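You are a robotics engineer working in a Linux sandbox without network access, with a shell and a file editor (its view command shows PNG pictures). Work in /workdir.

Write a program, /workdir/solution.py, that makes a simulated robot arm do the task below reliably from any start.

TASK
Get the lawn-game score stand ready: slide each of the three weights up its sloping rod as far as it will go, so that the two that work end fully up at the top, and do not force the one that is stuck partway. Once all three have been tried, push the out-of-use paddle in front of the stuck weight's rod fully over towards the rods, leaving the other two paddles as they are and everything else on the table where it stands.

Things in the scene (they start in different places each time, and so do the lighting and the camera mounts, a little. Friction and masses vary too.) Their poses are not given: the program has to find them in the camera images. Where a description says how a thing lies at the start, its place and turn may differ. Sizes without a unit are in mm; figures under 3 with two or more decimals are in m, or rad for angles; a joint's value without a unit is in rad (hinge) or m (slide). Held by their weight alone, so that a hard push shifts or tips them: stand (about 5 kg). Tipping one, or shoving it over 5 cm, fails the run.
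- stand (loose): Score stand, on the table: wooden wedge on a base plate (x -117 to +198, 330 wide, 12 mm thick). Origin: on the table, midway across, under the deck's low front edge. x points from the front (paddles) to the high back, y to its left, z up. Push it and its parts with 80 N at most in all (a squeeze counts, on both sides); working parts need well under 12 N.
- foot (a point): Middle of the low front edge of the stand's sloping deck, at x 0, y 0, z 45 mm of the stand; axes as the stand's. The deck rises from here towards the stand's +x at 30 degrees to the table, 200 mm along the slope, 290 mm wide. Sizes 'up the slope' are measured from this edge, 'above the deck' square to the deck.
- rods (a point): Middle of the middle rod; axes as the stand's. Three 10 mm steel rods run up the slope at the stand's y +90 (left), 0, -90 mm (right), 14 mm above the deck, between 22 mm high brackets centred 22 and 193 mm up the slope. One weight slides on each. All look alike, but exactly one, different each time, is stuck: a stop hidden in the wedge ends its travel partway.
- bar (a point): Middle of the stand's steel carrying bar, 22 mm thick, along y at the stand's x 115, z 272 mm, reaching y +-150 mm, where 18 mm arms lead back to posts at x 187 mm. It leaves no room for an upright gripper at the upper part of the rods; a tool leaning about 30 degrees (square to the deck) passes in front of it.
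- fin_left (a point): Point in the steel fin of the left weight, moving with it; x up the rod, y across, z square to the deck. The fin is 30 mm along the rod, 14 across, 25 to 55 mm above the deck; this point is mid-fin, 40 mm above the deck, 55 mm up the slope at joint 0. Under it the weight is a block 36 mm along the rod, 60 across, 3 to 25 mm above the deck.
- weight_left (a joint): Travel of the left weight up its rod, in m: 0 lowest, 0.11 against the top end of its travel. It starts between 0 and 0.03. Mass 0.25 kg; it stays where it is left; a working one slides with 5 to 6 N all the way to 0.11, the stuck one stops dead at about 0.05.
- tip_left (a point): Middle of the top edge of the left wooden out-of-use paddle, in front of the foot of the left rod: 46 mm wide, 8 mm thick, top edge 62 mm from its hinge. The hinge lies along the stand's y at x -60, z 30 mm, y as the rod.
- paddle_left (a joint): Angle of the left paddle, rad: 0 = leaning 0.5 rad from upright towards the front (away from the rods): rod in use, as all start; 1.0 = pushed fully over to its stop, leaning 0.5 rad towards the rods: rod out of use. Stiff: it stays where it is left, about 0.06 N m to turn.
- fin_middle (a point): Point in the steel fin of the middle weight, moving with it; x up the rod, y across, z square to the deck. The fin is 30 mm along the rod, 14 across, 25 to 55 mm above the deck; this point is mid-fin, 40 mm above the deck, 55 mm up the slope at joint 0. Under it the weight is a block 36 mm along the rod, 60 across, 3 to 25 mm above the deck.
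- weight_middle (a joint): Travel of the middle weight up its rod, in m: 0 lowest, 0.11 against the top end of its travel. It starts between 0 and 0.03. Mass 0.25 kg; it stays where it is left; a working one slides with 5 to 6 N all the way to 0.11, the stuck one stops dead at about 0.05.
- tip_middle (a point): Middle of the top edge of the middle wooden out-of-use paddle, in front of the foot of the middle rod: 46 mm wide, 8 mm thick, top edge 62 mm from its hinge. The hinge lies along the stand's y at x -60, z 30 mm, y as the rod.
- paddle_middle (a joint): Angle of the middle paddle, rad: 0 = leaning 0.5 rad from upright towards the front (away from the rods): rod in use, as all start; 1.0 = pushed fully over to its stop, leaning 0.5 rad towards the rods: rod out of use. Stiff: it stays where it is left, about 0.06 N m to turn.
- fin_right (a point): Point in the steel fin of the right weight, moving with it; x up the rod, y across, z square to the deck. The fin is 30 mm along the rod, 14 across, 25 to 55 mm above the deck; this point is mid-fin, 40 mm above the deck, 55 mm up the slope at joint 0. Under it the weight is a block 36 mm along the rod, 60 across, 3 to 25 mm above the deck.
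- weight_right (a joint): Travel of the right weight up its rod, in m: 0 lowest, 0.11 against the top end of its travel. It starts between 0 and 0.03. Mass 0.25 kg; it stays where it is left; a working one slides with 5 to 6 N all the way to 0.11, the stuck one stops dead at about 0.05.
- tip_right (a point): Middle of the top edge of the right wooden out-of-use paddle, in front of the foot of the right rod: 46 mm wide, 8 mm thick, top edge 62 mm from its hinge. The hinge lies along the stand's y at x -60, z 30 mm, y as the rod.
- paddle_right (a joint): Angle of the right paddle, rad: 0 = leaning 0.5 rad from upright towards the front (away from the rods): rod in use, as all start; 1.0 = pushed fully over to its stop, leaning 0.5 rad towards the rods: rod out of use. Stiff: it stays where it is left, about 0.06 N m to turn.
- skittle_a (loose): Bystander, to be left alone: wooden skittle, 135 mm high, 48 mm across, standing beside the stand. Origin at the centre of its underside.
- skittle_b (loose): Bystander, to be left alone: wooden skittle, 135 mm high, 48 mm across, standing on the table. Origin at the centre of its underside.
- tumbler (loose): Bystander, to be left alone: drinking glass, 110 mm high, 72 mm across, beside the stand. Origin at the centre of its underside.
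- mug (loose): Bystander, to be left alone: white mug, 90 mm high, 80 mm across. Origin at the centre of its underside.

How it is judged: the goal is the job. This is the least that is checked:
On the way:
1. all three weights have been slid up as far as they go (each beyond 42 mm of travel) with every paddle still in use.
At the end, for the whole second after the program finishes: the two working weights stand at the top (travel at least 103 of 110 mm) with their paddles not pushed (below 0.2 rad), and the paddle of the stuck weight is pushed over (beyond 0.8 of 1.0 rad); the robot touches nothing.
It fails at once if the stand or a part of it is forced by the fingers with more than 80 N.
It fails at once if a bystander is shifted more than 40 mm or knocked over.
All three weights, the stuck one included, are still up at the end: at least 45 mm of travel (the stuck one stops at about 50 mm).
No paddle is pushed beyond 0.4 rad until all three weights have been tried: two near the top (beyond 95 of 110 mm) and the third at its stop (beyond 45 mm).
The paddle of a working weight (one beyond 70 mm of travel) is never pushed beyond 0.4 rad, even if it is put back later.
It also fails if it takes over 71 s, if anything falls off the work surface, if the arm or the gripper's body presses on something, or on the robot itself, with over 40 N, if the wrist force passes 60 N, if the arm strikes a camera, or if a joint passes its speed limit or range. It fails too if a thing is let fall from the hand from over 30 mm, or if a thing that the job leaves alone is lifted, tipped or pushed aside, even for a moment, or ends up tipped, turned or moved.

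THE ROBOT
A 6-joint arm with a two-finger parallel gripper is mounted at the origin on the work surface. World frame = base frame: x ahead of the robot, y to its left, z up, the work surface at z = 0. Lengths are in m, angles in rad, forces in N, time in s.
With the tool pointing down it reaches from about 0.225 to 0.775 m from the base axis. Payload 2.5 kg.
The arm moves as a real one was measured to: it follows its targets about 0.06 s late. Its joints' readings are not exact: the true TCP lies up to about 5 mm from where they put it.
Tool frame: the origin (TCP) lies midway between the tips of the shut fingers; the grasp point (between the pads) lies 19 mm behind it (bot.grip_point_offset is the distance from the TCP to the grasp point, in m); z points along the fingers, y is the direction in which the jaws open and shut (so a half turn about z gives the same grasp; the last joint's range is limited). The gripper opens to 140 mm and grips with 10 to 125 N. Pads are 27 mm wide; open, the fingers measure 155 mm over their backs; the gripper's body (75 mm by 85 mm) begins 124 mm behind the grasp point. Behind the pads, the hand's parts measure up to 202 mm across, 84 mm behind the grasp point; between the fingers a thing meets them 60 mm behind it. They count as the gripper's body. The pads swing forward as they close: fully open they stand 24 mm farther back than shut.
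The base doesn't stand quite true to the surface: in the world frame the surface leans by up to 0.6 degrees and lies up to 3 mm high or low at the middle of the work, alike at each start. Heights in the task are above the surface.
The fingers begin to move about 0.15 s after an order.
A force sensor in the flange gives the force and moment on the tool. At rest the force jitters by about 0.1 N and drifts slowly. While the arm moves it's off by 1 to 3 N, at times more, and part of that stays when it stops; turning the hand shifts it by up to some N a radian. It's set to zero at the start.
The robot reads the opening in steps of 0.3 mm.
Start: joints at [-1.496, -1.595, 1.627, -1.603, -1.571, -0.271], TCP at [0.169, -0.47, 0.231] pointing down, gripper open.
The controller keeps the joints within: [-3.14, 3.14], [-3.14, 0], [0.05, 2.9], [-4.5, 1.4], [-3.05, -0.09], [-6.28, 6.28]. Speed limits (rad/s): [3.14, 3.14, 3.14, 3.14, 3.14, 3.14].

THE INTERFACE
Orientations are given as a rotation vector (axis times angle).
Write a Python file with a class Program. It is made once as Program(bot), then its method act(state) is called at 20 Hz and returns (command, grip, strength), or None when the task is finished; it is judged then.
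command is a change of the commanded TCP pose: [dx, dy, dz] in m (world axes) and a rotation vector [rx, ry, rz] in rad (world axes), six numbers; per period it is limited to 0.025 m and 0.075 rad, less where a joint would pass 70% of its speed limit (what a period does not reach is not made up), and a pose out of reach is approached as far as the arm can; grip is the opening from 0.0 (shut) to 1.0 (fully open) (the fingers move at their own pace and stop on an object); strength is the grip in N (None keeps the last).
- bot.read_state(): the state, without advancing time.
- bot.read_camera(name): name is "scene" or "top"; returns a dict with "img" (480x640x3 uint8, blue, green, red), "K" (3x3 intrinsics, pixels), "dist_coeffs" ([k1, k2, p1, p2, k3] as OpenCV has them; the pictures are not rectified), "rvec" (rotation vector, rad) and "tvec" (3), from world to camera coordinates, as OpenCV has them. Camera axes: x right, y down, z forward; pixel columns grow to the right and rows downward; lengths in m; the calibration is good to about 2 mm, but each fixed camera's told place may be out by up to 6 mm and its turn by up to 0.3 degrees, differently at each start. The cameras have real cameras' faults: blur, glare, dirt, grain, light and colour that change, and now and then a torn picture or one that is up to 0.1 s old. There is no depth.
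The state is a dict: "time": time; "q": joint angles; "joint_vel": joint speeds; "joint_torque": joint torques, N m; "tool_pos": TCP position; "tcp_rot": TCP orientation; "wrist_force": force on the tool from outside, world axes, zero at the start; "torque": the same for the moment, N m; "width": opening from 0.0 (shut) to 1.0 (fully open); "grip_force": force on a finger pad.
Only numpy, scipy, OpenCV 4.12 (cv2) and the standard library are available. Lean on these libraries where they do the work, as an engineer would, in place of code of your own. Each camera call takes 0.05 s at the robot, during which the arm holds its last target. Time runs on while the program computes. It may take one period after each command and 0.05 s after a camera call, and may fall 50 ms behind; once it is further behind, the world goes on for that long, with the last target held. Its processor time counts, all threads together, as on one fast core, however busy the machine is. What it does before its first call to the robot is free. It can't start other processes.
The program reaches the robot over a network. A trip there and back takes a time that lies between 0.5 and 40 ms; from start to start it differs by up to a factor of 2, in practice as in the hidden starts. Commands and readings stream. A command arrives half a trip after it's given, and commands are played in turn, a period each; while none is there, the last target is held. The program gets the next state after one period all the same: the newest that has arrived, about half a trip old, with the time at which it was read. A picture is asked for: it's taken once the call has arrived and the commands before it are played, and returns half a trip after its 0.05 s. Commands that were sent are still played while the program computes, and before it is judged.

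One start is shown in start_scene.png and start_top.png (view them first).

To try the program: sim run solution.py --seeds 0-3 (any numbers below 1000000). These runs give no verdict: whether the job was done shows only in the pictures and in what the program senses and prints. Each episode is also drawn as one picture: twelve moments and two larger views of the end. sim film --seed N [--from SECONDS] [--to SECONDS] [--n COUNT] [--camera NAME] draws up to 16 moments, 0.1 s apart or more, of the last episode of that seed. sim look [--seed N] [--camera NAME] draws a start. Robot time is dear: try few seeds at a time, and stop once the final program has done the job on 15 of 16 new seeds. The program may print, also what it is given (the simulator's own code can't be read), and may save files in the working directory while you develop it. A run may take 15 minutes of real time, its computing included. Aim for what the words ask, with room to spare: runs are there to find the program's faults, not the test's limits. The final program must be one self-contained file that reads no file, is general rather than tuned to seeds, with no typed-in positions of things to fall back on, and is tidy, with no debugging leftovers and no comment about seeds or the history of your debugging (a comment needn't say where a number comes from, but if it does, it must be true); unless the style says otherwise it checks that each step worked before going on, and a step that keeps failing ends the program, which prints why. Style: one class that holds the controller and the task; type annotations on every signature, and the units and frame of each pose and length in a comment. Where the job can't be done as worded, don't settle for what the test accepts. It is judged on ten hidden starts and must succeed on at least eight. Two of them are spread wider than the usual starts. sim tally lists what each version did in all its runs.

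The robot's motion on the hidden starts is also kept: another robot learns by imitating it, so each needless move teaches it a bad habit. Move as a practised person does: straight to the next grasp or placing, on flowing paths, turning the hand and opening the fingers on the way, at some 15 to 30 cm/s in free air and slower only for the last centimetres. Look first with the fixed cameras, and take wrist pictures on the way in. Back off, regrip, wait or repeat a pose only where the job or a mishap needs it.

View /workdir/start_scene.png

View /workdir/start_top.png

```bash
cd /workdir; ls -la; sim --help; sim run --help; sim look --help; sim film --help; nproc; python3 -V
```

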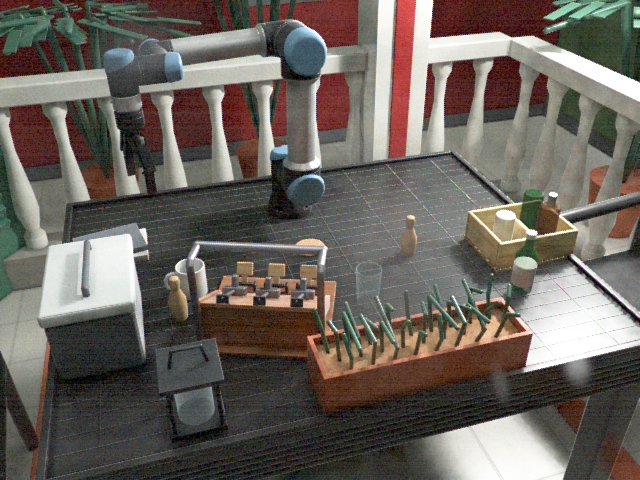

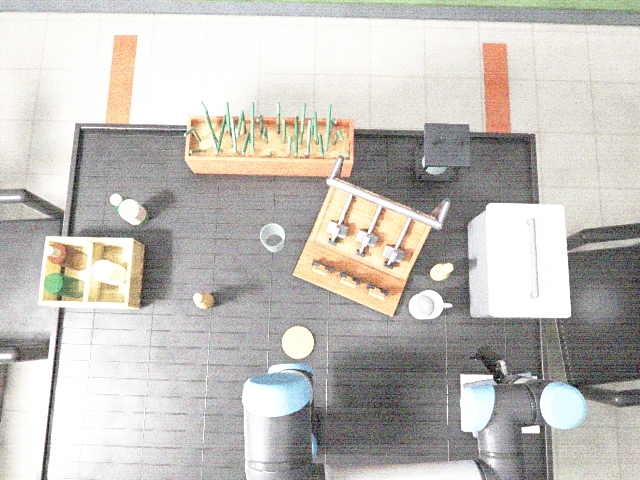

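```text
total 1184
drwxr-xr-x  3 agent agent   4096 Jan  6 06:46 .
drwxr-xr-x 23 root  root    4096 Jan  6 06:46 ..
drwxr-xr-x  2 agent agent   4096 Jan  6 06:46 pics
-rw-r--r--  1 agent agent 591497 Jan  1  1970 start_scene.png
-rw-r--r--  1 agent agent 603119 Jan  1  1970 start_top.png
usage: sim [-h] {run,look,film,tally} ...

positional arguments:
  {run,look,film,tally}

options:
  -h, --help            show this help message and exit
usage: sim run [-h] [--seeds SEEDS] [--film] program

positional arguments:
  program

options:
  -h, --help     show this help message and exit
  --seeds SEEDS
  --film
usage: sim look [-h] [--seed SEED] [--camera CAMERA]

options:
  -h, --help       show this help message and exit
  --seed SEED
  --camera CAMERA
usage: sim film [-h] [--seed SEED] [--from START] [--to STOP] [--n N]
                [--camera CAMERA]

options:
  -h, --help       show this help message and exit
  --seed SEED
  --from START
  --to STOP
  --n N
  --camera CAMERA
4
Python 3.13.15
```

```bash
cd /workdir; ls pics; for s in 1 2; do sim look --seed $s --camera top; done; sim look --seed 1; ls pics; python3 -c "import cv2,scipy,numpy;print(cv2.__version__,scipy.__version__,numpy.__version__)"; pip list 2>/dev/null; sim tally
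```

```text
picture: /workdir/pics/look_1.png
picture: /workdir/pics/look_2.png
picture: /workdir/pics/look_3.png
look_1.png
look_2.png
look_3.png
4.12.0 1.16.1 2.3.5
no runs yet
```

View /workdir/pics/look_1.png

View /workdir/pics/look_2.png

View /workdir/pics/look_3.png

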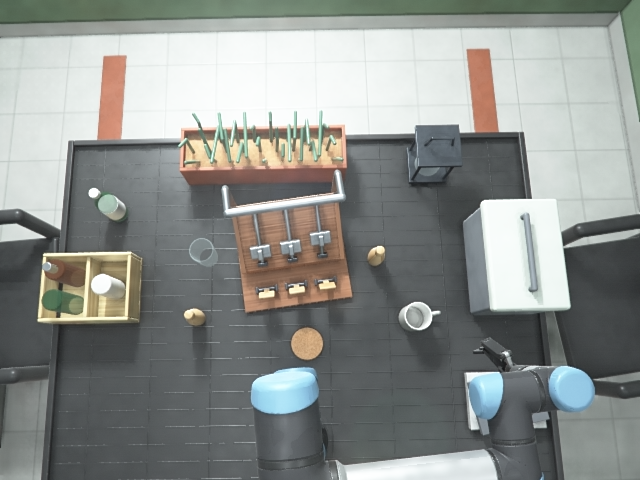

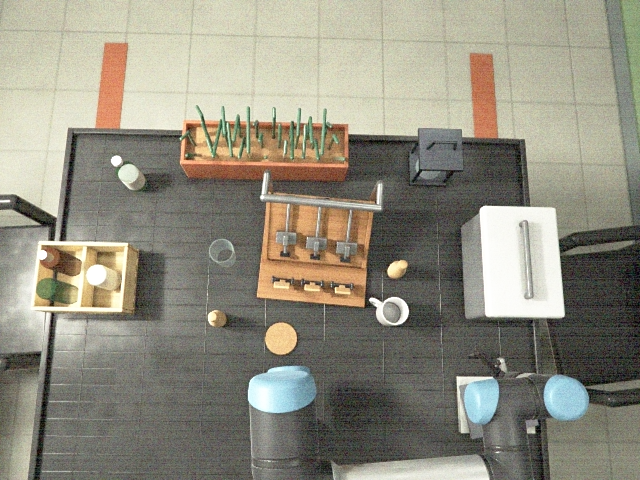

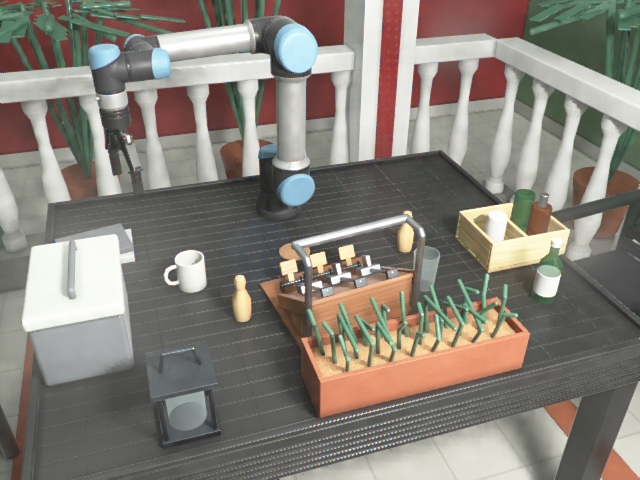

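```bash
cd /workdir; mkdir -p dev/data; cat > dev/grab.py <<'E'
import numpy as np, pickle, os, time
class Program:
    def __init__(s, bot):
        s.bot=bot
    def act(s, st):
        d={'state':st,'top':[],'scene':[]}
        for i in range(4):
            for c in ('top','scene'):
                d[c].append(s.bot.read_camera(c))
        n=len(os.listdir('/workdir/dev/data'))
        pickle.dump(d,open(f'/workdir/dev/data/{n:02d}.pkl','wb'))
        print(n, st, s.bot.grip_point_offset, s.bot.read_state()['time'], [a for a in dir(s.bot) if a[0]!='_'])
        for c in ('top','scene'): print({k:v for k,v in d[c][0].items() if k!='img'})
        return None
E
time sim run dev/grab.py --seeds 0-1; ls dev/data
```

```text
seed 0: ran (1.87 s)
  peaks (forces smoothed over 0.04 s; joint_speed as a share of its limit): {'wrist_N': 0.04, 'joint_speed': 0.0}
  printed:
    1 {'time': 0.0, 'q': array([-1.496304, -1.5945  ,  1.627212, -1.6035  , -1.5708  , -0.27132 ]), 'joint_vel': array([ 0.00191294, -0.00116129, -0.00375899, -0.00118651, -0.00332515,
            0.00012804]), 'joint_torque': array([ 1.57086718e-02, -2.26905493e+01, -2.36861809e+01, -2.67680788e+00,
            1.09473254e-03,  1.90705395e-02]), 'tool_pos': array([ 0.16947796, -0.47040573,  0.23119296]), 'tcp_rot': array([-2.57050395e+00,  1.80612515e+00,  1.27562738e-05]), 'wrist_force': array([0., 0., 0.]), 'torque': array([-5.66847797e-05, -7.97572960e-04,  4.82460178e-04]), 'grip_force': 0.0, 'width': 1.0001} 0.0188 0.5583 ['MotionError', 'grip_point_offset', 'read_camera', 'read_state']
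    {'K': array([[471.7,   0. , 305.7],
           [  0. , 471.7, 263.4],
           [  0. ,   0. ,   1. ]]), 'dist_coeffs': array([-0.0166,  0.    ,  0.    ,  0.    ,  0.    ]), 'rvec': array([ 2.11689865, -2.13177058,  0.20473625]), 'tvec': array([-0.02478619,  0.51089623,  1.34904691])}
    {'K': array([[616.66666667,   0.        , 319.5       ],
           [  0.        , 616.66666667, 239.5       ],
           [  0.        ,   0.        ,   1.        ]]), 'dist_coeffs': array([0., 0., 0., 0., 0.]), 'rvec': array([ 1.80629002,  1.34172836, -0.71427034]), 'tvec': array([-0.12931411, -0.11327938,  2.12999657])}
seed 1: ran (1.82 s)
  peaks (forces smoothed over 0.04 s; joint_speed as a share of its limit): {'wrist_N': 0.04, 'joint_speed': 0.0}
  printed:
    0 {'time': 0.0, 'q': array([-1.496304, -1.5945  ,  1.6272  , -1.6035  , -1.5708  , -0.271296]), 'joint_vel': array([-0.00065358,  0.00064793, -0.00321159,  0.00020367,  0.00381667,
            0.00336639]), 'joint_torque': array([  0.02602144, -22.75291051, -23.66264357,  -2.6697454 ,
             0.05364631,   0.044334  ]), 'tool_pos': array([ 0.16947828, -0.47041   ,  0.23119886]), 'tcp_rot': array([ 2.57048140e+00, -1.80615538e+00, -8.01643810e-07]), 'wrist_force': array([0., 0., 0.]), 'torque': array([0.00924432, 0.00616253, 0.00348336]), 'grip_force': 0.0, 'width': 1.0001} 0.0188 0.5083 ['MotionError', 'grip_point_offset', 'read_camera', 'read_state']
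    {'K': array([[471.7,   0. , 305.7],
           [  0. , 471.7, 263.4],
           [  0. ,   0. ,   1. ]]), 'dist_coeffs': array([-0.0166,  0.    ,  0.    ,  0.    ,  0.    ]), 'rvec': array([ 2.09657032, -2.1392037 ,  0.20650194]), 'tvec': array([-0.00219448,  0.50765782,  1.36935719])}
    {'K': array([[616.66666667,   0.        , 319.5       ],
           [  0.        , 616.66666667, 239.5       ],
           [  0.        ,   0.        ,   1.        ]]), 'dist_coeffs': array([0., 0., 0., 0., 0.]), 'rvec': array([ 1.7996366 ,  1.31610817, -0.71124577]), 'tvec': array([-0.14424925, -0.11255395,  2.11657416])}
2 run
00.pkl
01.pkl

real	0m6.517s
user	0m0.023s
sys	0m0.009s
```

```bash
cd /workdir; mv dev/data/00.pkl dev/data/s01.pkl; mv dev/data/01.pkl dev/data/s00.pkl; cat > dev/grab.py <<'E'
import numpy as np, pickle, os, time
class Program:
    def __init__(s, bot):
        s.bot=bot
    def act(s, st):
        d={'state':st,'top':[],'scene':[]}
        for i in range(3):
            for c in ('top','scene'):
                d[c].append(s.bot.read_camera(c))
        n=int(d['top'][0]['img'].astype(int).sum())
        pickle.dump(d,open(f'/workdir/dev/data/t{n}.pkl','wb'))
        print('FILE',n)
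        return None
E
sim run dev/grab.py --seeds 2-15 > /tmp/o; python3 - <<'E'
import re,os
t=open('/tmp/o').read()
for s,n in re.findall(r'seed (\d+):.*?FILE (\d+)',t,re.S): os.rename(f'dev/data/t{n}.pkl',f'dev/data/s{int(s):02d}.pkl')
import pickle,cv2,numpy as np,glob
T=[];S=[]
for f in sorted(glob.glob('dev/data/s*.pkl')):
    d=pickle.load(open(f,'rb'))
    T.append(d['top'][0]['img'][120:380,140:500]);S.append(d['scene'][0]['img'][170:430,120:480])
for n,L in(('T',T),('S',S)):
    cv2.imwrite(f'dev/{n}.png',np.vstack([np.hstack(L[i:i+4]) for i in range(0,16,4)]))
E
```

View /workdir/dev/T.png

View /workdir/dev/S.png

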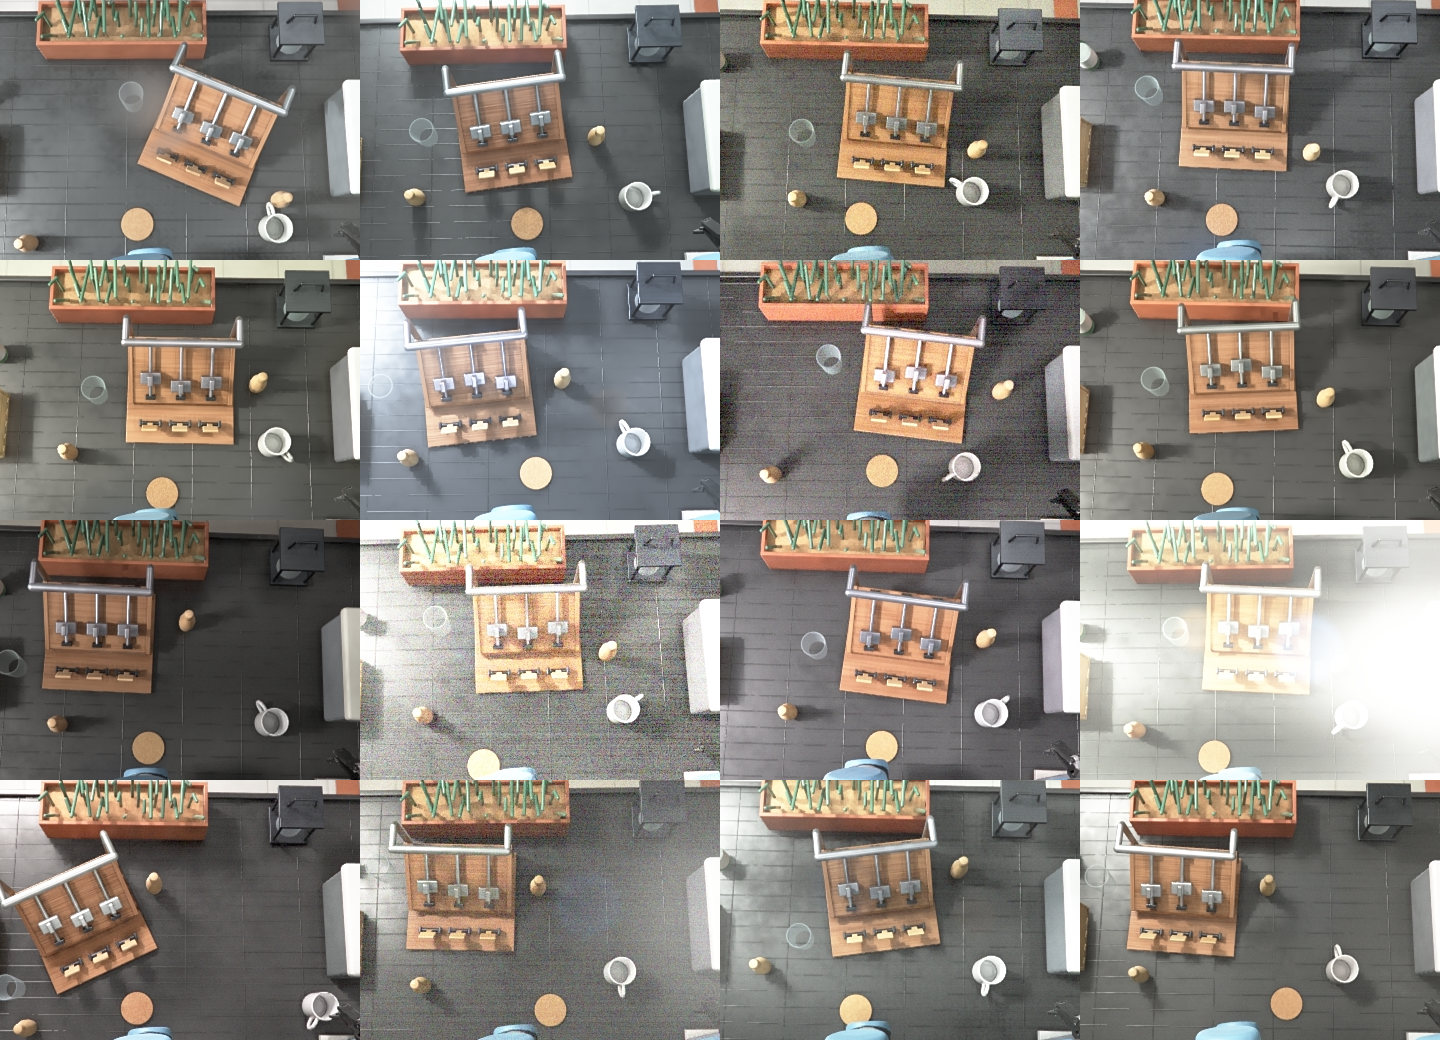

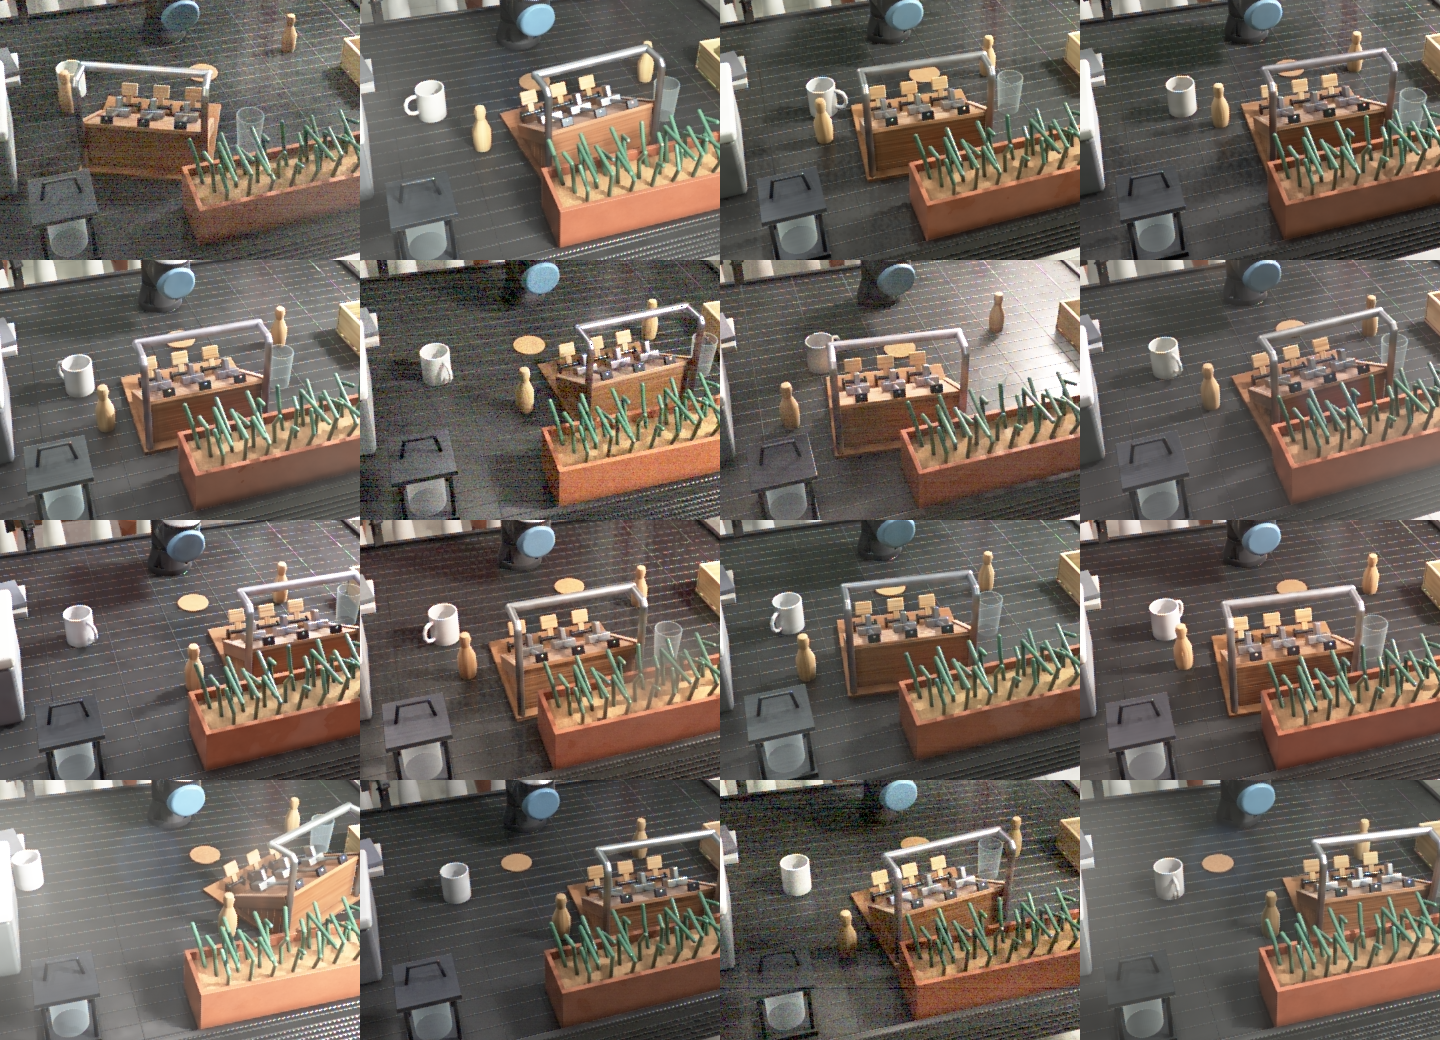

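```bash
cd /workdir; python3 - <<'E'
import pickle,cv2,numpy as np,glob
def av(s,c):
    d=pickle.load(open(f'dev/data/s{s:02d}.pkl','rb'));return np.mean([x['img'] for x in d[c]],0).astype('u1')
z=lambda a:cv2.resize(a,None,fx=4.5,fy=4.5,interpolation=cv2.INTER_CUBIC)
cv2.imwrite('dev/z.png',np.vstack([np.hstack([z(av(4,'top')[160:320,245:405]),z(av(11,'top')[160:320,240:400])]),np.hstack([z(av(4,'scene')[220:380,230:390]),z(av(10,'scene')[215:375,230:390])])]))
for s in (0,1,2,3):
    d=pickle.load(open(f'dev/data/s{s:02d}.pkl','rb'))
    for c in('top','scene'):
        x=d[c][0];R=cv2.Rodrigues(x['rvec'])[0];print(c,-R.T@x['tvec'],R[2],[ (y['img'].mean().round(1)) for y in d[c]])
E
```

View /workdir/dev/z.png

```text
top [ 0.24912477 -0.02209406  1.42091716] [ 0.18720232 -0.00448576 -0.98231114] [np.float64(150.6), np.float64(150.6), np.float64(150.6), np.float64(150.6)]
scene [ 1.7932147  -0.41486137  1.0856845 ] [-0.79599273  0.24445998 -0.55374623] [np.float64(122.7), np.float64(121.3), np.float64(112.3), np.float64(113.0)]
top [ 0.23156374 -0.01148205  1.44191081] [ 1.94441576e-01 -6.55438954e-04 -9.80913882e-01] [np.float64(141.9), np.float64(141.9), np.float64(141.9), np.float64(141.9)]
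scene [ 1.79610846 -0.43634712  1.04735763] [-0.80027698  0.26253781 -0.53910171] [np.float64(128.9), np.float64(128.7), np.float64(128.5), np.float64(128.9)]
top [0.24297925 0.00548323 1.44721826] [ 0.19084313 -0.02389939 -0.98132957] [np.float64(138.6), np.float64(138.3), np.float64(138.9)]
scene [ 1.8125602  -0.40873112  1.07149278] [-0.80085966  0.23226638 -0.55197476] [np.float64(113.5), np.float64(101.6), np.float64(113.3)]
top [ 0.2560065  -0.01131326  1.44819421] [ 0.16361117  0.00694143 -0.98650048] [np.float64(147.0), np.float64(147.2), np.float64(146.9)]
scene [ 1.81178066 -0.42416944  1.07279462] [-0.79787956  0.23860766 -0.55358342] [np.float64(110.9), np.float64(120.0), np.float64(111.1)]
```

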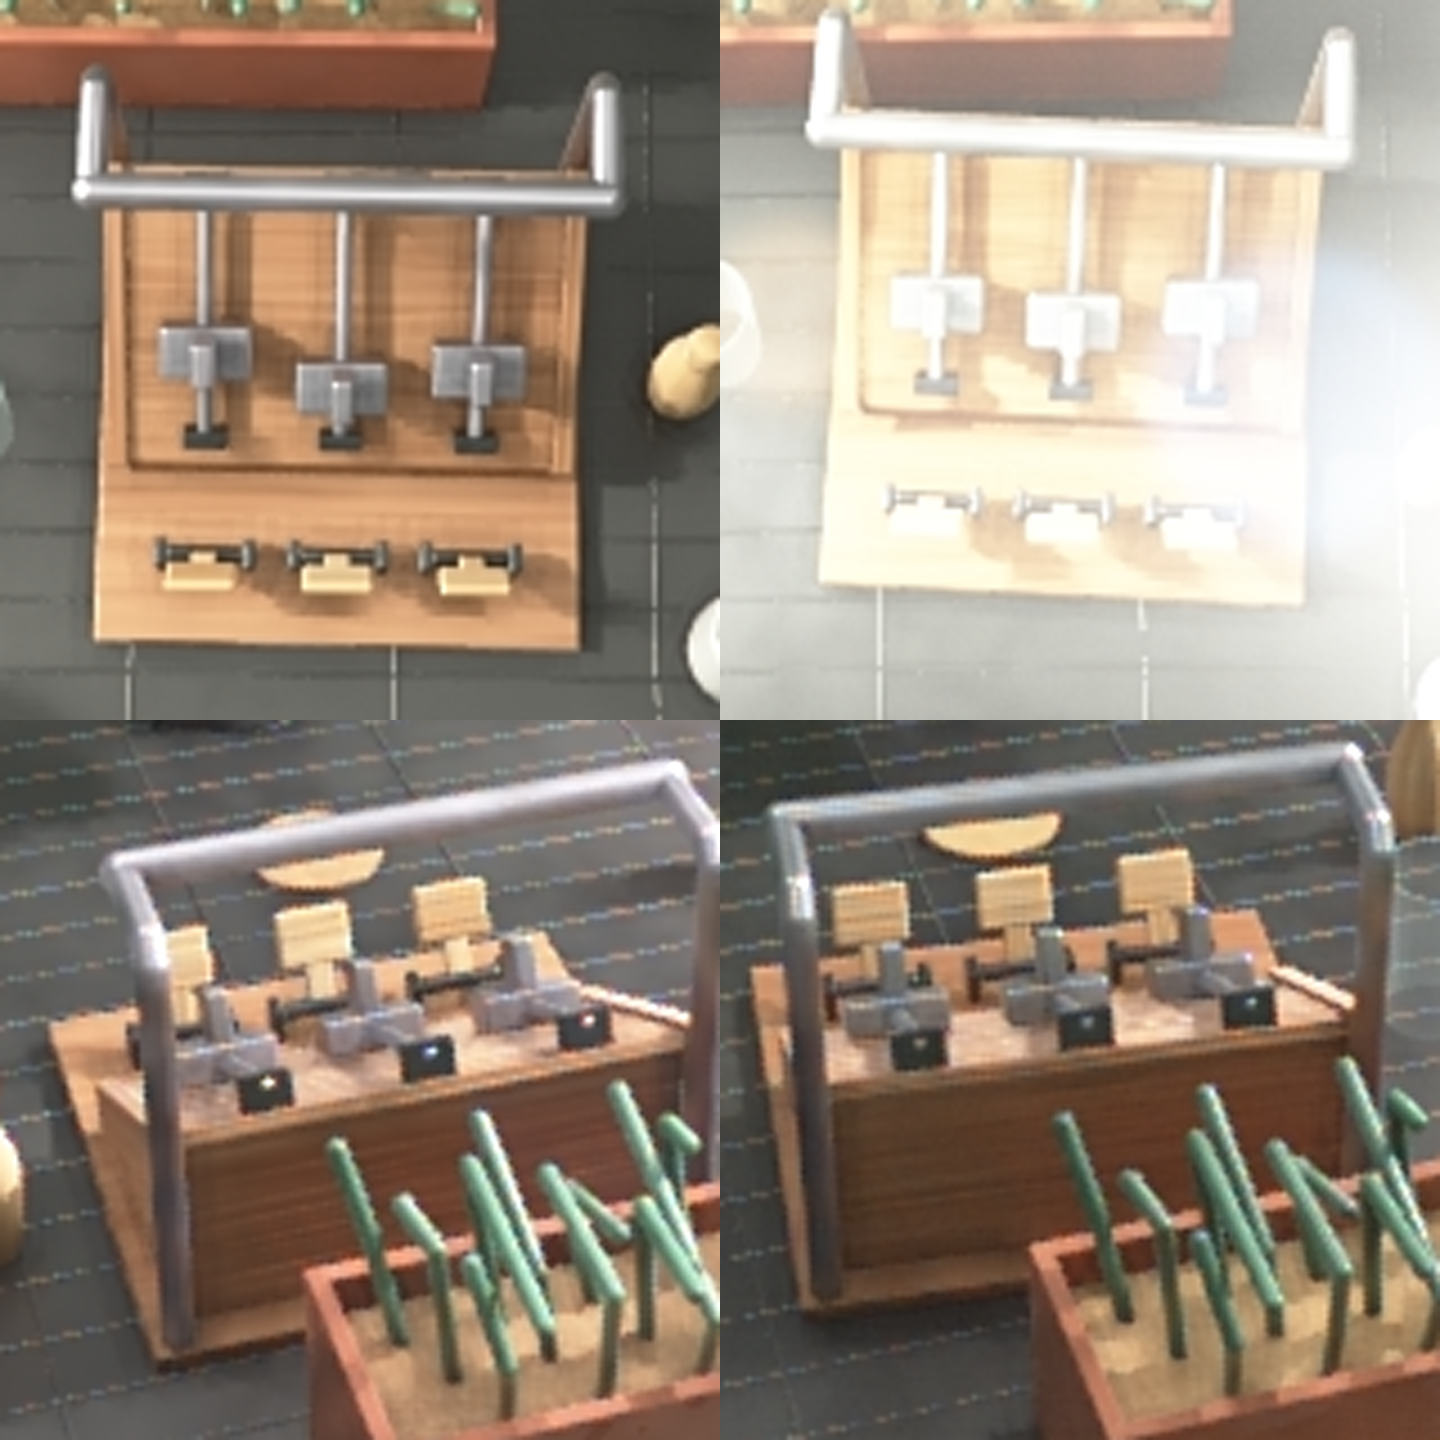

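```bash
cd /workdir; cat > dev/vis.py <<'E'
from __future__ import annotations
import cv2
import numpy as np
from scipy.spatial.transform import Rotation

Array = np.ndarray
Solid = tuple[str, int, Array]
SLOPE = np.radians(30.0)
DECK = Rotation.from_euler("y", -SLOPE).as_matrix()
FOOT = np.array([0.0, 0.0, 0.045])
LANES = (-0.09, 0.0, 0.09)
HINGE = np.array([-0.06, 0.0, 0.03])
WOOD=("plate","wedge","rail","board","stem")

class V:
    def __init__(self):
        self.build_model()

    def build_model(self):
        solids=[]
        def prism(name, outline, shift, lane=-1):
            solids.append((name, lane, np.vstack([outline, outline+shift])))
        def box(name, origin, axes, x, half_y, z, lane=-1):
            outline=np.array([[x[0],-half_y,z[0]],[x[1],-half_y,z[0]],[x[1],-half_y,z[1]],[x[0],-half_y,z[1]]])/1000
            prism(name, origin+outline@axes.T, np.array([0,half_y/500,0]), lane)
        def tube(name, a, b, radius):
            a,b=np.array(a),np.array(b)
            u,v=np.linalg.svd((b-a)[None])[2][1:]
            t=np.arange(8)[:,None]*np.pi/4
            prism(name, a+radius/1000*(np.cos(t)*u+np.sin(t)*v), b-a)
        level=np.eye(3); lean=Rotation.from_euler("y",-0.5).as_matrix()
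        box("plate",np.zeros(3),level,(-117,198),165,(0,12))
        for y in LANES:
            hinge=HINGE+[0,y,0]
            for side in (-0.031,0.031):
                box("lug",hinge+[0,side,0],level,(-8,8),3,(-18,7))
            tube("pin",hinge-[0,0.028,0],hinge+[0,0.028,0],4)
            box("stem",hinge,lean,(-3,3),8,(0,28))
            box("board",hinge,lean,(-4,4),23,(26,62))
        prism("wedge",np.array([[0,-145,12],[173,-145,12],[173,-145,145],[0,-145,45]])/1000,np.array([0,0.29,0]))
        for lane,y in enumerate(LANES):
            foot=FOOT+[0,y,0]
            box("bracket",foot,DECK,(17,27),14,(0,22))
            tube("rod",foot+DECK@[0.027,0,0.014],foot+DECK@[0.188,0,0.014],5)
            box("block",foot,DECK,(37,73),30,(3,25),lane)
            box("fin",foot,DECK,(40,70),7,(25,55),lane)
            box("bracket",foot,DECK,(188,198),14,(0,22))
        for y in (-0.15,0.15):
            tube("post",(0.187,y,0.012),(0.187,y,0.272),9)
            tube("arm",(0.187,y,0.272),(0.115,y,0.272),9)
        tube("bar",(0.115,-0.155,0.272),(0.115,0.155,0.272),11)
        shades={("ground",0):0}
        self.faces=[];normals=[];start=0
        for name,lane,pts in solids:
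            n=len(pts)//2
            loops=[list(range(n)),list(range(n,2*n))]+[[i,(i+1)%n,(i+1)%n+n,i+n] for i in range(n)]
            for k,loop in enumerate(loops):
                a,b,c=pts[loop[:3]]
                normal=np.cross(b-a,c-b)
                normals.append(normal*np.sign(normal@(a-pts.mean(0))))
                self.faces.append((start+np.array(loop),shades.setdefault((name,k),len(shades))))
            start+=len(pts)
        self.normals=np.array(normals)
        self.anchors=np.array([f[0][0] for f in self.faces])
        self.vertices=np.vstack([s[2] for s in solids])
        self.vertex_lane=np.concatenate([[s[1]]*len(s[2]) for s in solids])
        self.wooden=np.array([name in WOOD for name,_ in shades],np.float32)

    def place(self,fit,cam):
        """fit: x,y,yaw,q0..2"""
        turn=Rotation.from_euler("z",fit[2]).as_matrix()
        origin=np.array([fit[0],fit[1],0])
        local=self.vertices+np.append(fit[3:],0)[self.vertex_lane,None]*DECK[:,0]
        eye=(cam["eye"]-origin)@turn
        facing=np.einsum("ij,ij->i",self.normals,eye-local[self.anchors])>0
        return local@turn.T+origin,np.flatnonzero(facing)

    @staticmethod
    def project(cam,pts):
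        return cv2.projectPoints(pts,cam["rvec"],cam["tvec"],cam["K"],cam["dist_coeffs"])[0][:,0]

    def paint(self,pix,facing,size):
        lab=np.zeros((size[1],size[0]),np.uint8)
        fixed=np.round(pix*16).astype(np.int32)
        for f in facing:
            loop,shade=self.faces[f]
            cv2.fillConvexPoly(lab,fixed[loop],shade,cv2.LINE_8,4)
        return lab

    def search(self,cams):
        cell,height,half=0.008,0.06,36
        xs=np.arange(0.25-half*cell,0.8+half*cell,cell); ys=np.arange(-0.5-half*cell,0.5+half*cell,cell)
        grid=np.stack(np.broadcast_arrays(xs[None],ys[:,None],height),-1)
        yaws=np.radians(np.arange(-70,71,5.0))
        centre=np.array([xs.mean(),ys.mean(),0])
        scores=[]
        for cam in cams:
            img=cv2.GaussianBlur(cam["img"],(0,0),1.0)
            wood=(img[...,2]-img[...,0])/(img[...,2]+img[...,0]+40)
            pix=cv2.resize(self.project(cam,cv2.resize(grid,None,fx=.25,fy=.25).reshape(-1,3)).reshape(cv2.resize(grid,None,fx=.25,fy=.25).shape[:2]+(2,)),grid.shape[1::-1]).astype(np.float32) if 0 else self.project(cam,grid.reshape(-1,3)).reshape(grid.shape[:2]+(2,)).astype(np.float32)
            plan=cv2.remap(wood,pix,None,cv2.INTER_LINEAR,borderMode=cv2.BORDER_REPLICATE)
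            plan=self.band(plan,0.7,4)
            plan/=np.sqrt(cv2.GaussianBlur(plan**2,(0,0),6))+0.01
            sc=[]
            for yaw in yaws:
                pts,facing=self.place(np.array([*centre[:2],yaw,.015,.015,.015]),cam)
                rays=pts-cam["eye"]
                flat=cam["eye"]+rays*((height-cam["eye"][2])/rays[:,2:])
                lab=self.paint(((flat-centre)[:,:2]/cell+half)*2+0.5,facing,(4*half+2,)*2)
                t=self.band(cv2.resize(self.wooden[lab],None,fx=.5,fy=.5,interpolation=cv2.INTER_AREA),0.7,4)
                sc.append(cv2.matchTemplate(plan,t/np.linalg.norm(t)/half,cv2.TM_CCORR))
            scores.append(np.array(sc))
        out=[]
        for s in scores+[sum(scores)]:
            k,j,i=np.unravel_index(s.argmax(),s.shape)
            out.append((np.array([xs[i+half],ys[j+half],yaws[k],.015,.015,.015]),s.max()))
        return out

    @staticmethod
    def band(a,fine,coarse):
        return cv2.GaussianBlur(a,(0,0),fine)-cv2.GaussianBlur(a,(0,0),coarse)

    def refine(self,cam,fit,free):
        fit=fit.copy()
        pix=self.project(cam,self.place(fit,cam)[0])
        lo=np.maximum(pix.min(0)-10,0).astype(int); hi=np.minimum(pix.max(0)+10,[640,480]).astype(int)
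        photo=cam["img"][lo[1]:hi[1],lo[0]:hi[0]]
        size=tuple(hi-lo)
        def labels(f):
            pts,facing=self.place(f,cam)
            return self.paint((self.project(cam,pts)-lo)*3+1,facing,(3*size[0],3*size[1]))
        def draw(lab):
            lut=np.clip(colours,0,255).astype(np.uint8)[:,None]
            return cv2.resize(cv2.LUT(cv2.merge([lab]*3),lut),size,interpolation=cv2.INTER_AREA).astype(np.float32)
        steps=np.array([.0015,.0015,.01,.002,.002,.002])
        colours=np.zeros((256,3))
        for blur in (2.0,2.0,1.4,1.4,0.9,0.9,0.9):
            lab=labels(fit)
            mid=lab[1::3,1::3].ravel()
            count=np.bincount(mid,minlength=256)
            for _ in range(2):
                miss=(photo-cv2.GaussianBlur(draw(lab),(0,0),0.7)).reshape(-1,3)
                colours+=np.stack([np.bincount(mid,m,256) for m in miss.T],1)/np.maximum(count,1)[:,None]
                colours[count==0]=colours[mid].mean(0)
            model=draw(lab)
            seen=self.band(photo,blur,4); pred=self.band(model,np.hypot(blur,.6),4)
            res=seen-pred
            J=np.stack([self.band(draw(labels(fit+np.eye(6)[k]*steps[k]/2))-draw(labels(fit-np.eye(6)[k]*steps[k]/2)),np.hypot(blur,.6),4).ravel() for k in range(free)],1)
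            inside=cv2.dilate((mid>0).reshape(size[::-1]).astype(np.uint8),np.ones((5,5)))>0
            err=cv2.GaussianBlur((res**2).sum(2),(0,0),1.5)
            w=np.repeat((1/(1+err/(2*np.median(err[inside])+1))).ravel(),3)
            H=(J.T*w)@J
            d=np.linalg.solve(H+1e-3*np.trace(H)/free*np.eye(free),(J.T*w)@res.ravel())
            fit[:free]+=np.clip(d,-4,4)*steps[:free]
            fit[3:]=np.clip(fit[3:],0,0.11)
        q=np.corrcoef(seen[inside].ravel(),pred[inside].ravel())[0,1]
        self.dbg=(photo,model)
        return fit,q
E
cat > dev/tv.py <<'E'
import sys,pickle,glob,time,cv2,numpy as np
cv2.setNumThreads(1)
from vis import *
np.set_printoptions(precision=1,suppress=True,linewidth=200)
v=V();D=[[],[]]
U=np.array([1e3,1e3,57.3,1e3,1e3,1e3])
for f in sorted(glob.glob('data/s*.pkl')):
    d=pickle.load(open(f,'rb'));cams=[]
    for c in('top','scene'):
        cam=dict(d[c][0]);cam['img']=np.median([x['img'] for x in d[c][:3]],0).astype('f4');cam['eye']=-cv2.Rodrigues(cam['rvec'])[0].T@cam['tvec'];cams.append(cam)
    t=time.process_time();o=v.search(cams);t1=time.process_time()
    print(f,[(a[:3]*U[:3],round(float(b),2)) for a,b in o])
    a,qa=v.refine(cams[0],o[2][0],6);D[0].append(v.dbg);b,qb=v.refine(cams[1],a,3);D[1].append(v.dbg)
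    print('    ',a*U,round(qa,2),((b-a)*U)[:3],round(qb,2),round(t1-t,2),round(time.process_time()-t1,2))
rows=[]
for c in(0,1):
    rows.append(np.hstack([cv2.resize(x,(480,480),interpolation=cv2.INTER_CUBIC) for k in (4,10) for x in D[c][k]]))
cv2.imwrite('z.png',np.vstack(rows))
E
cd dev; OPENBLAS_NUM_THREADS=1 python3 tv.py
```

View /workdir/dev/z.png

```text
data/s00.pkl [(array([ 498., -140.,  -25.]), 1.0), (array([ 482., -140.,  -25.]), 0.83), (array([ 498., -140.,  -25.]), 1.59)]
     [ 501.8 -142.4  -23.7   13.3    9.2   15.9] 0.78 [-17.2   6.1   0.3] 0.75 0.09 0.41
data/s01.pkl [(array([506.,  20.,  10.]), 1.02), (array([514.,  20.,   5.]), 0.71), (array([506.,  28.,   5.]), 1.66)]
     [509.7  24.6   6.9  23.    8.5   6.2] 0.86 [ 4.1 -9.9  0.5] 0.76 0.07 0.37
data/s02.pkl [(array([522., -52.,  -5.]), 1.1), (array([514., -52.,  -5.]), 0.74), (array([514., -52.,  -5.]), 1.8)]
     [519.5 -53.9  -4.4   8.3  13.9  22.3] 0.81 [-2.4  4.1  0.2] 0.6 0.07 0.34
data/s03.pkl [(array([530.,  36.,   0.]), 1.04), (array([538.,  36.,   0.]), 0.64), (array([538.,  36.,   0.]), 1.67)]
     [535.3  37.9  -1.2   8.8  21.   19. ] 0.81 [ 3.2 -0.4 -0.2] 0.6 0.07 0.36
data/s04.pkl [(array([514., -52.,   0.]), 1.07), (array([506., -52.,   0.]), 0.65), (array([514., -52.,   0.]), 1.69)]
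     [514.4 -50.5  -0.7  19.5   6.2  27.6] 0.84 [-4.8  2.   0.3] 0.6 0.07 0.33
data/s05.pkl [(array([506., 116.,   5.]), 0.95), (array([514., 116.,   5.]), 0.56), (array([506., 116.,   5.]), 1.5)]
     [509.8 116.6   5.3   4.8  22.4  17.5] 0.74 [-0.1 -3.5  0.8] 0.69 0.07 0.36
data/s06.pkl [(array([ 538., -108.,   -5.]), 0.96), (array([ 538., -108.,   -5.]), 0.57), (array([ 538., -108.,   -5.]), 1.52)]
     [ 538.  -109.2   -6.    12.    24.8    5.2] 0.77 [ 2.8 -1.2  0.1] 0.73 0.07 0.35
data/s07.pkl [(array([546.,  12.,   5.]), 1.03), (array([538.,  20.,   5.]), 0.67), (array([546.,  12.,   5.]), 1.61)]
     [547.   11.5   4.    8.7  31.3  20.1] 0.82 [-3.3  5.5 -0.3] 0.65 0.07 0.35
data/s08.pkl [(array([546., 172.,   0.]), 1.01), (array([578., 172.,  10.]), 0.49), (array([546., 172.,   0.]), 1.32)]
     [544.4 172.4  -0.5  17.2  15.8  16.8] 0.78 [ 5.5 -4.  -0.6] 0.54 0.07 0.35
data/s09.pkl [(array([562., -28.,   0.]), 0.9), (array([554., -28.,   0.]), 0.67), (array([554., -28.,   0.]), 1.56)]
     [557.7 -28.3   0.6  24.6  11.2  23.4] 0.8 [-4.6  0.8  0.2] 0.72 0.07 0.36
data/s10.pkl [(array([506., -68.,  -5.]), 1.04), (array([506., -60.,  -5.]), 0.73), (array([506., -68.,  -5.]), 1.74)]
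     [506.1 -67.1  -6.    7.1  26.9   3.9] 0.81 [4.4 5.9 0.1] 0.67 0.07 0.35
data/s11.pkl [(array([546., -36.,  -5.]), 0.63), (array([546., -44.,  -5.]), 0.69), (array([546., -44.,  -5.]), 1.24)]
     [547.8 -40.7  -3.6  24.2  10.8  17.9] 0.71 [-2.2 -3.9  0.3] 0.67 0.07 0.36
data/s12.pkl [(array([474., 204.,  25.]), 0.95), (array([490., 196.,  25.]), 0.56), (array([482., 196.,  25.]), 1.4)]
     [480.4 198.3  25.2   4.6   6.7  25.9] 0.83 [ 6.6 -8.4  0.5] 0.7 0.08 0.44
data/s13.pkl [(array([546., 188.,   0.]), 0.95), (array([546., 196.,   5.]), 0.45), (array([546., 188.,   0.]), 1.31)]
     [548.3 189.3  -1.4   8.6  17.1  28.6] 0.75 [ 1.3 -8.2 -0.5] 0.63 0.08 0.35
data/s14.pkl [(array([530., -12.,  10.]), 1.01), (array([522., -12.,  10.]), 0.69), (array([522., -12.,  10.]), 1.69)]
     [524.6 -10.1   8.6  18.4  13.2  33.1] 0.83 [-0.1 -2.8 -0.1] 0.71 0.07 0.4
data/s15.pkl [(array([522., 196.,   0.]), 0.97), (array([530., 204.,   5.]), 0.52), (array([522., 196.,   0.]), 1.39)]
     [524.5 196.5  -2.5   2.5  22.6  11.7] 0.73 [ 1.3 -1.4 -0.9] 0.7 0.08 0.37
[ WARN:0@8.544] global loadsave.cpp:1063 imwrite_ Unsupported depth image for selected encoder is fallbacked to CV_8U.
```

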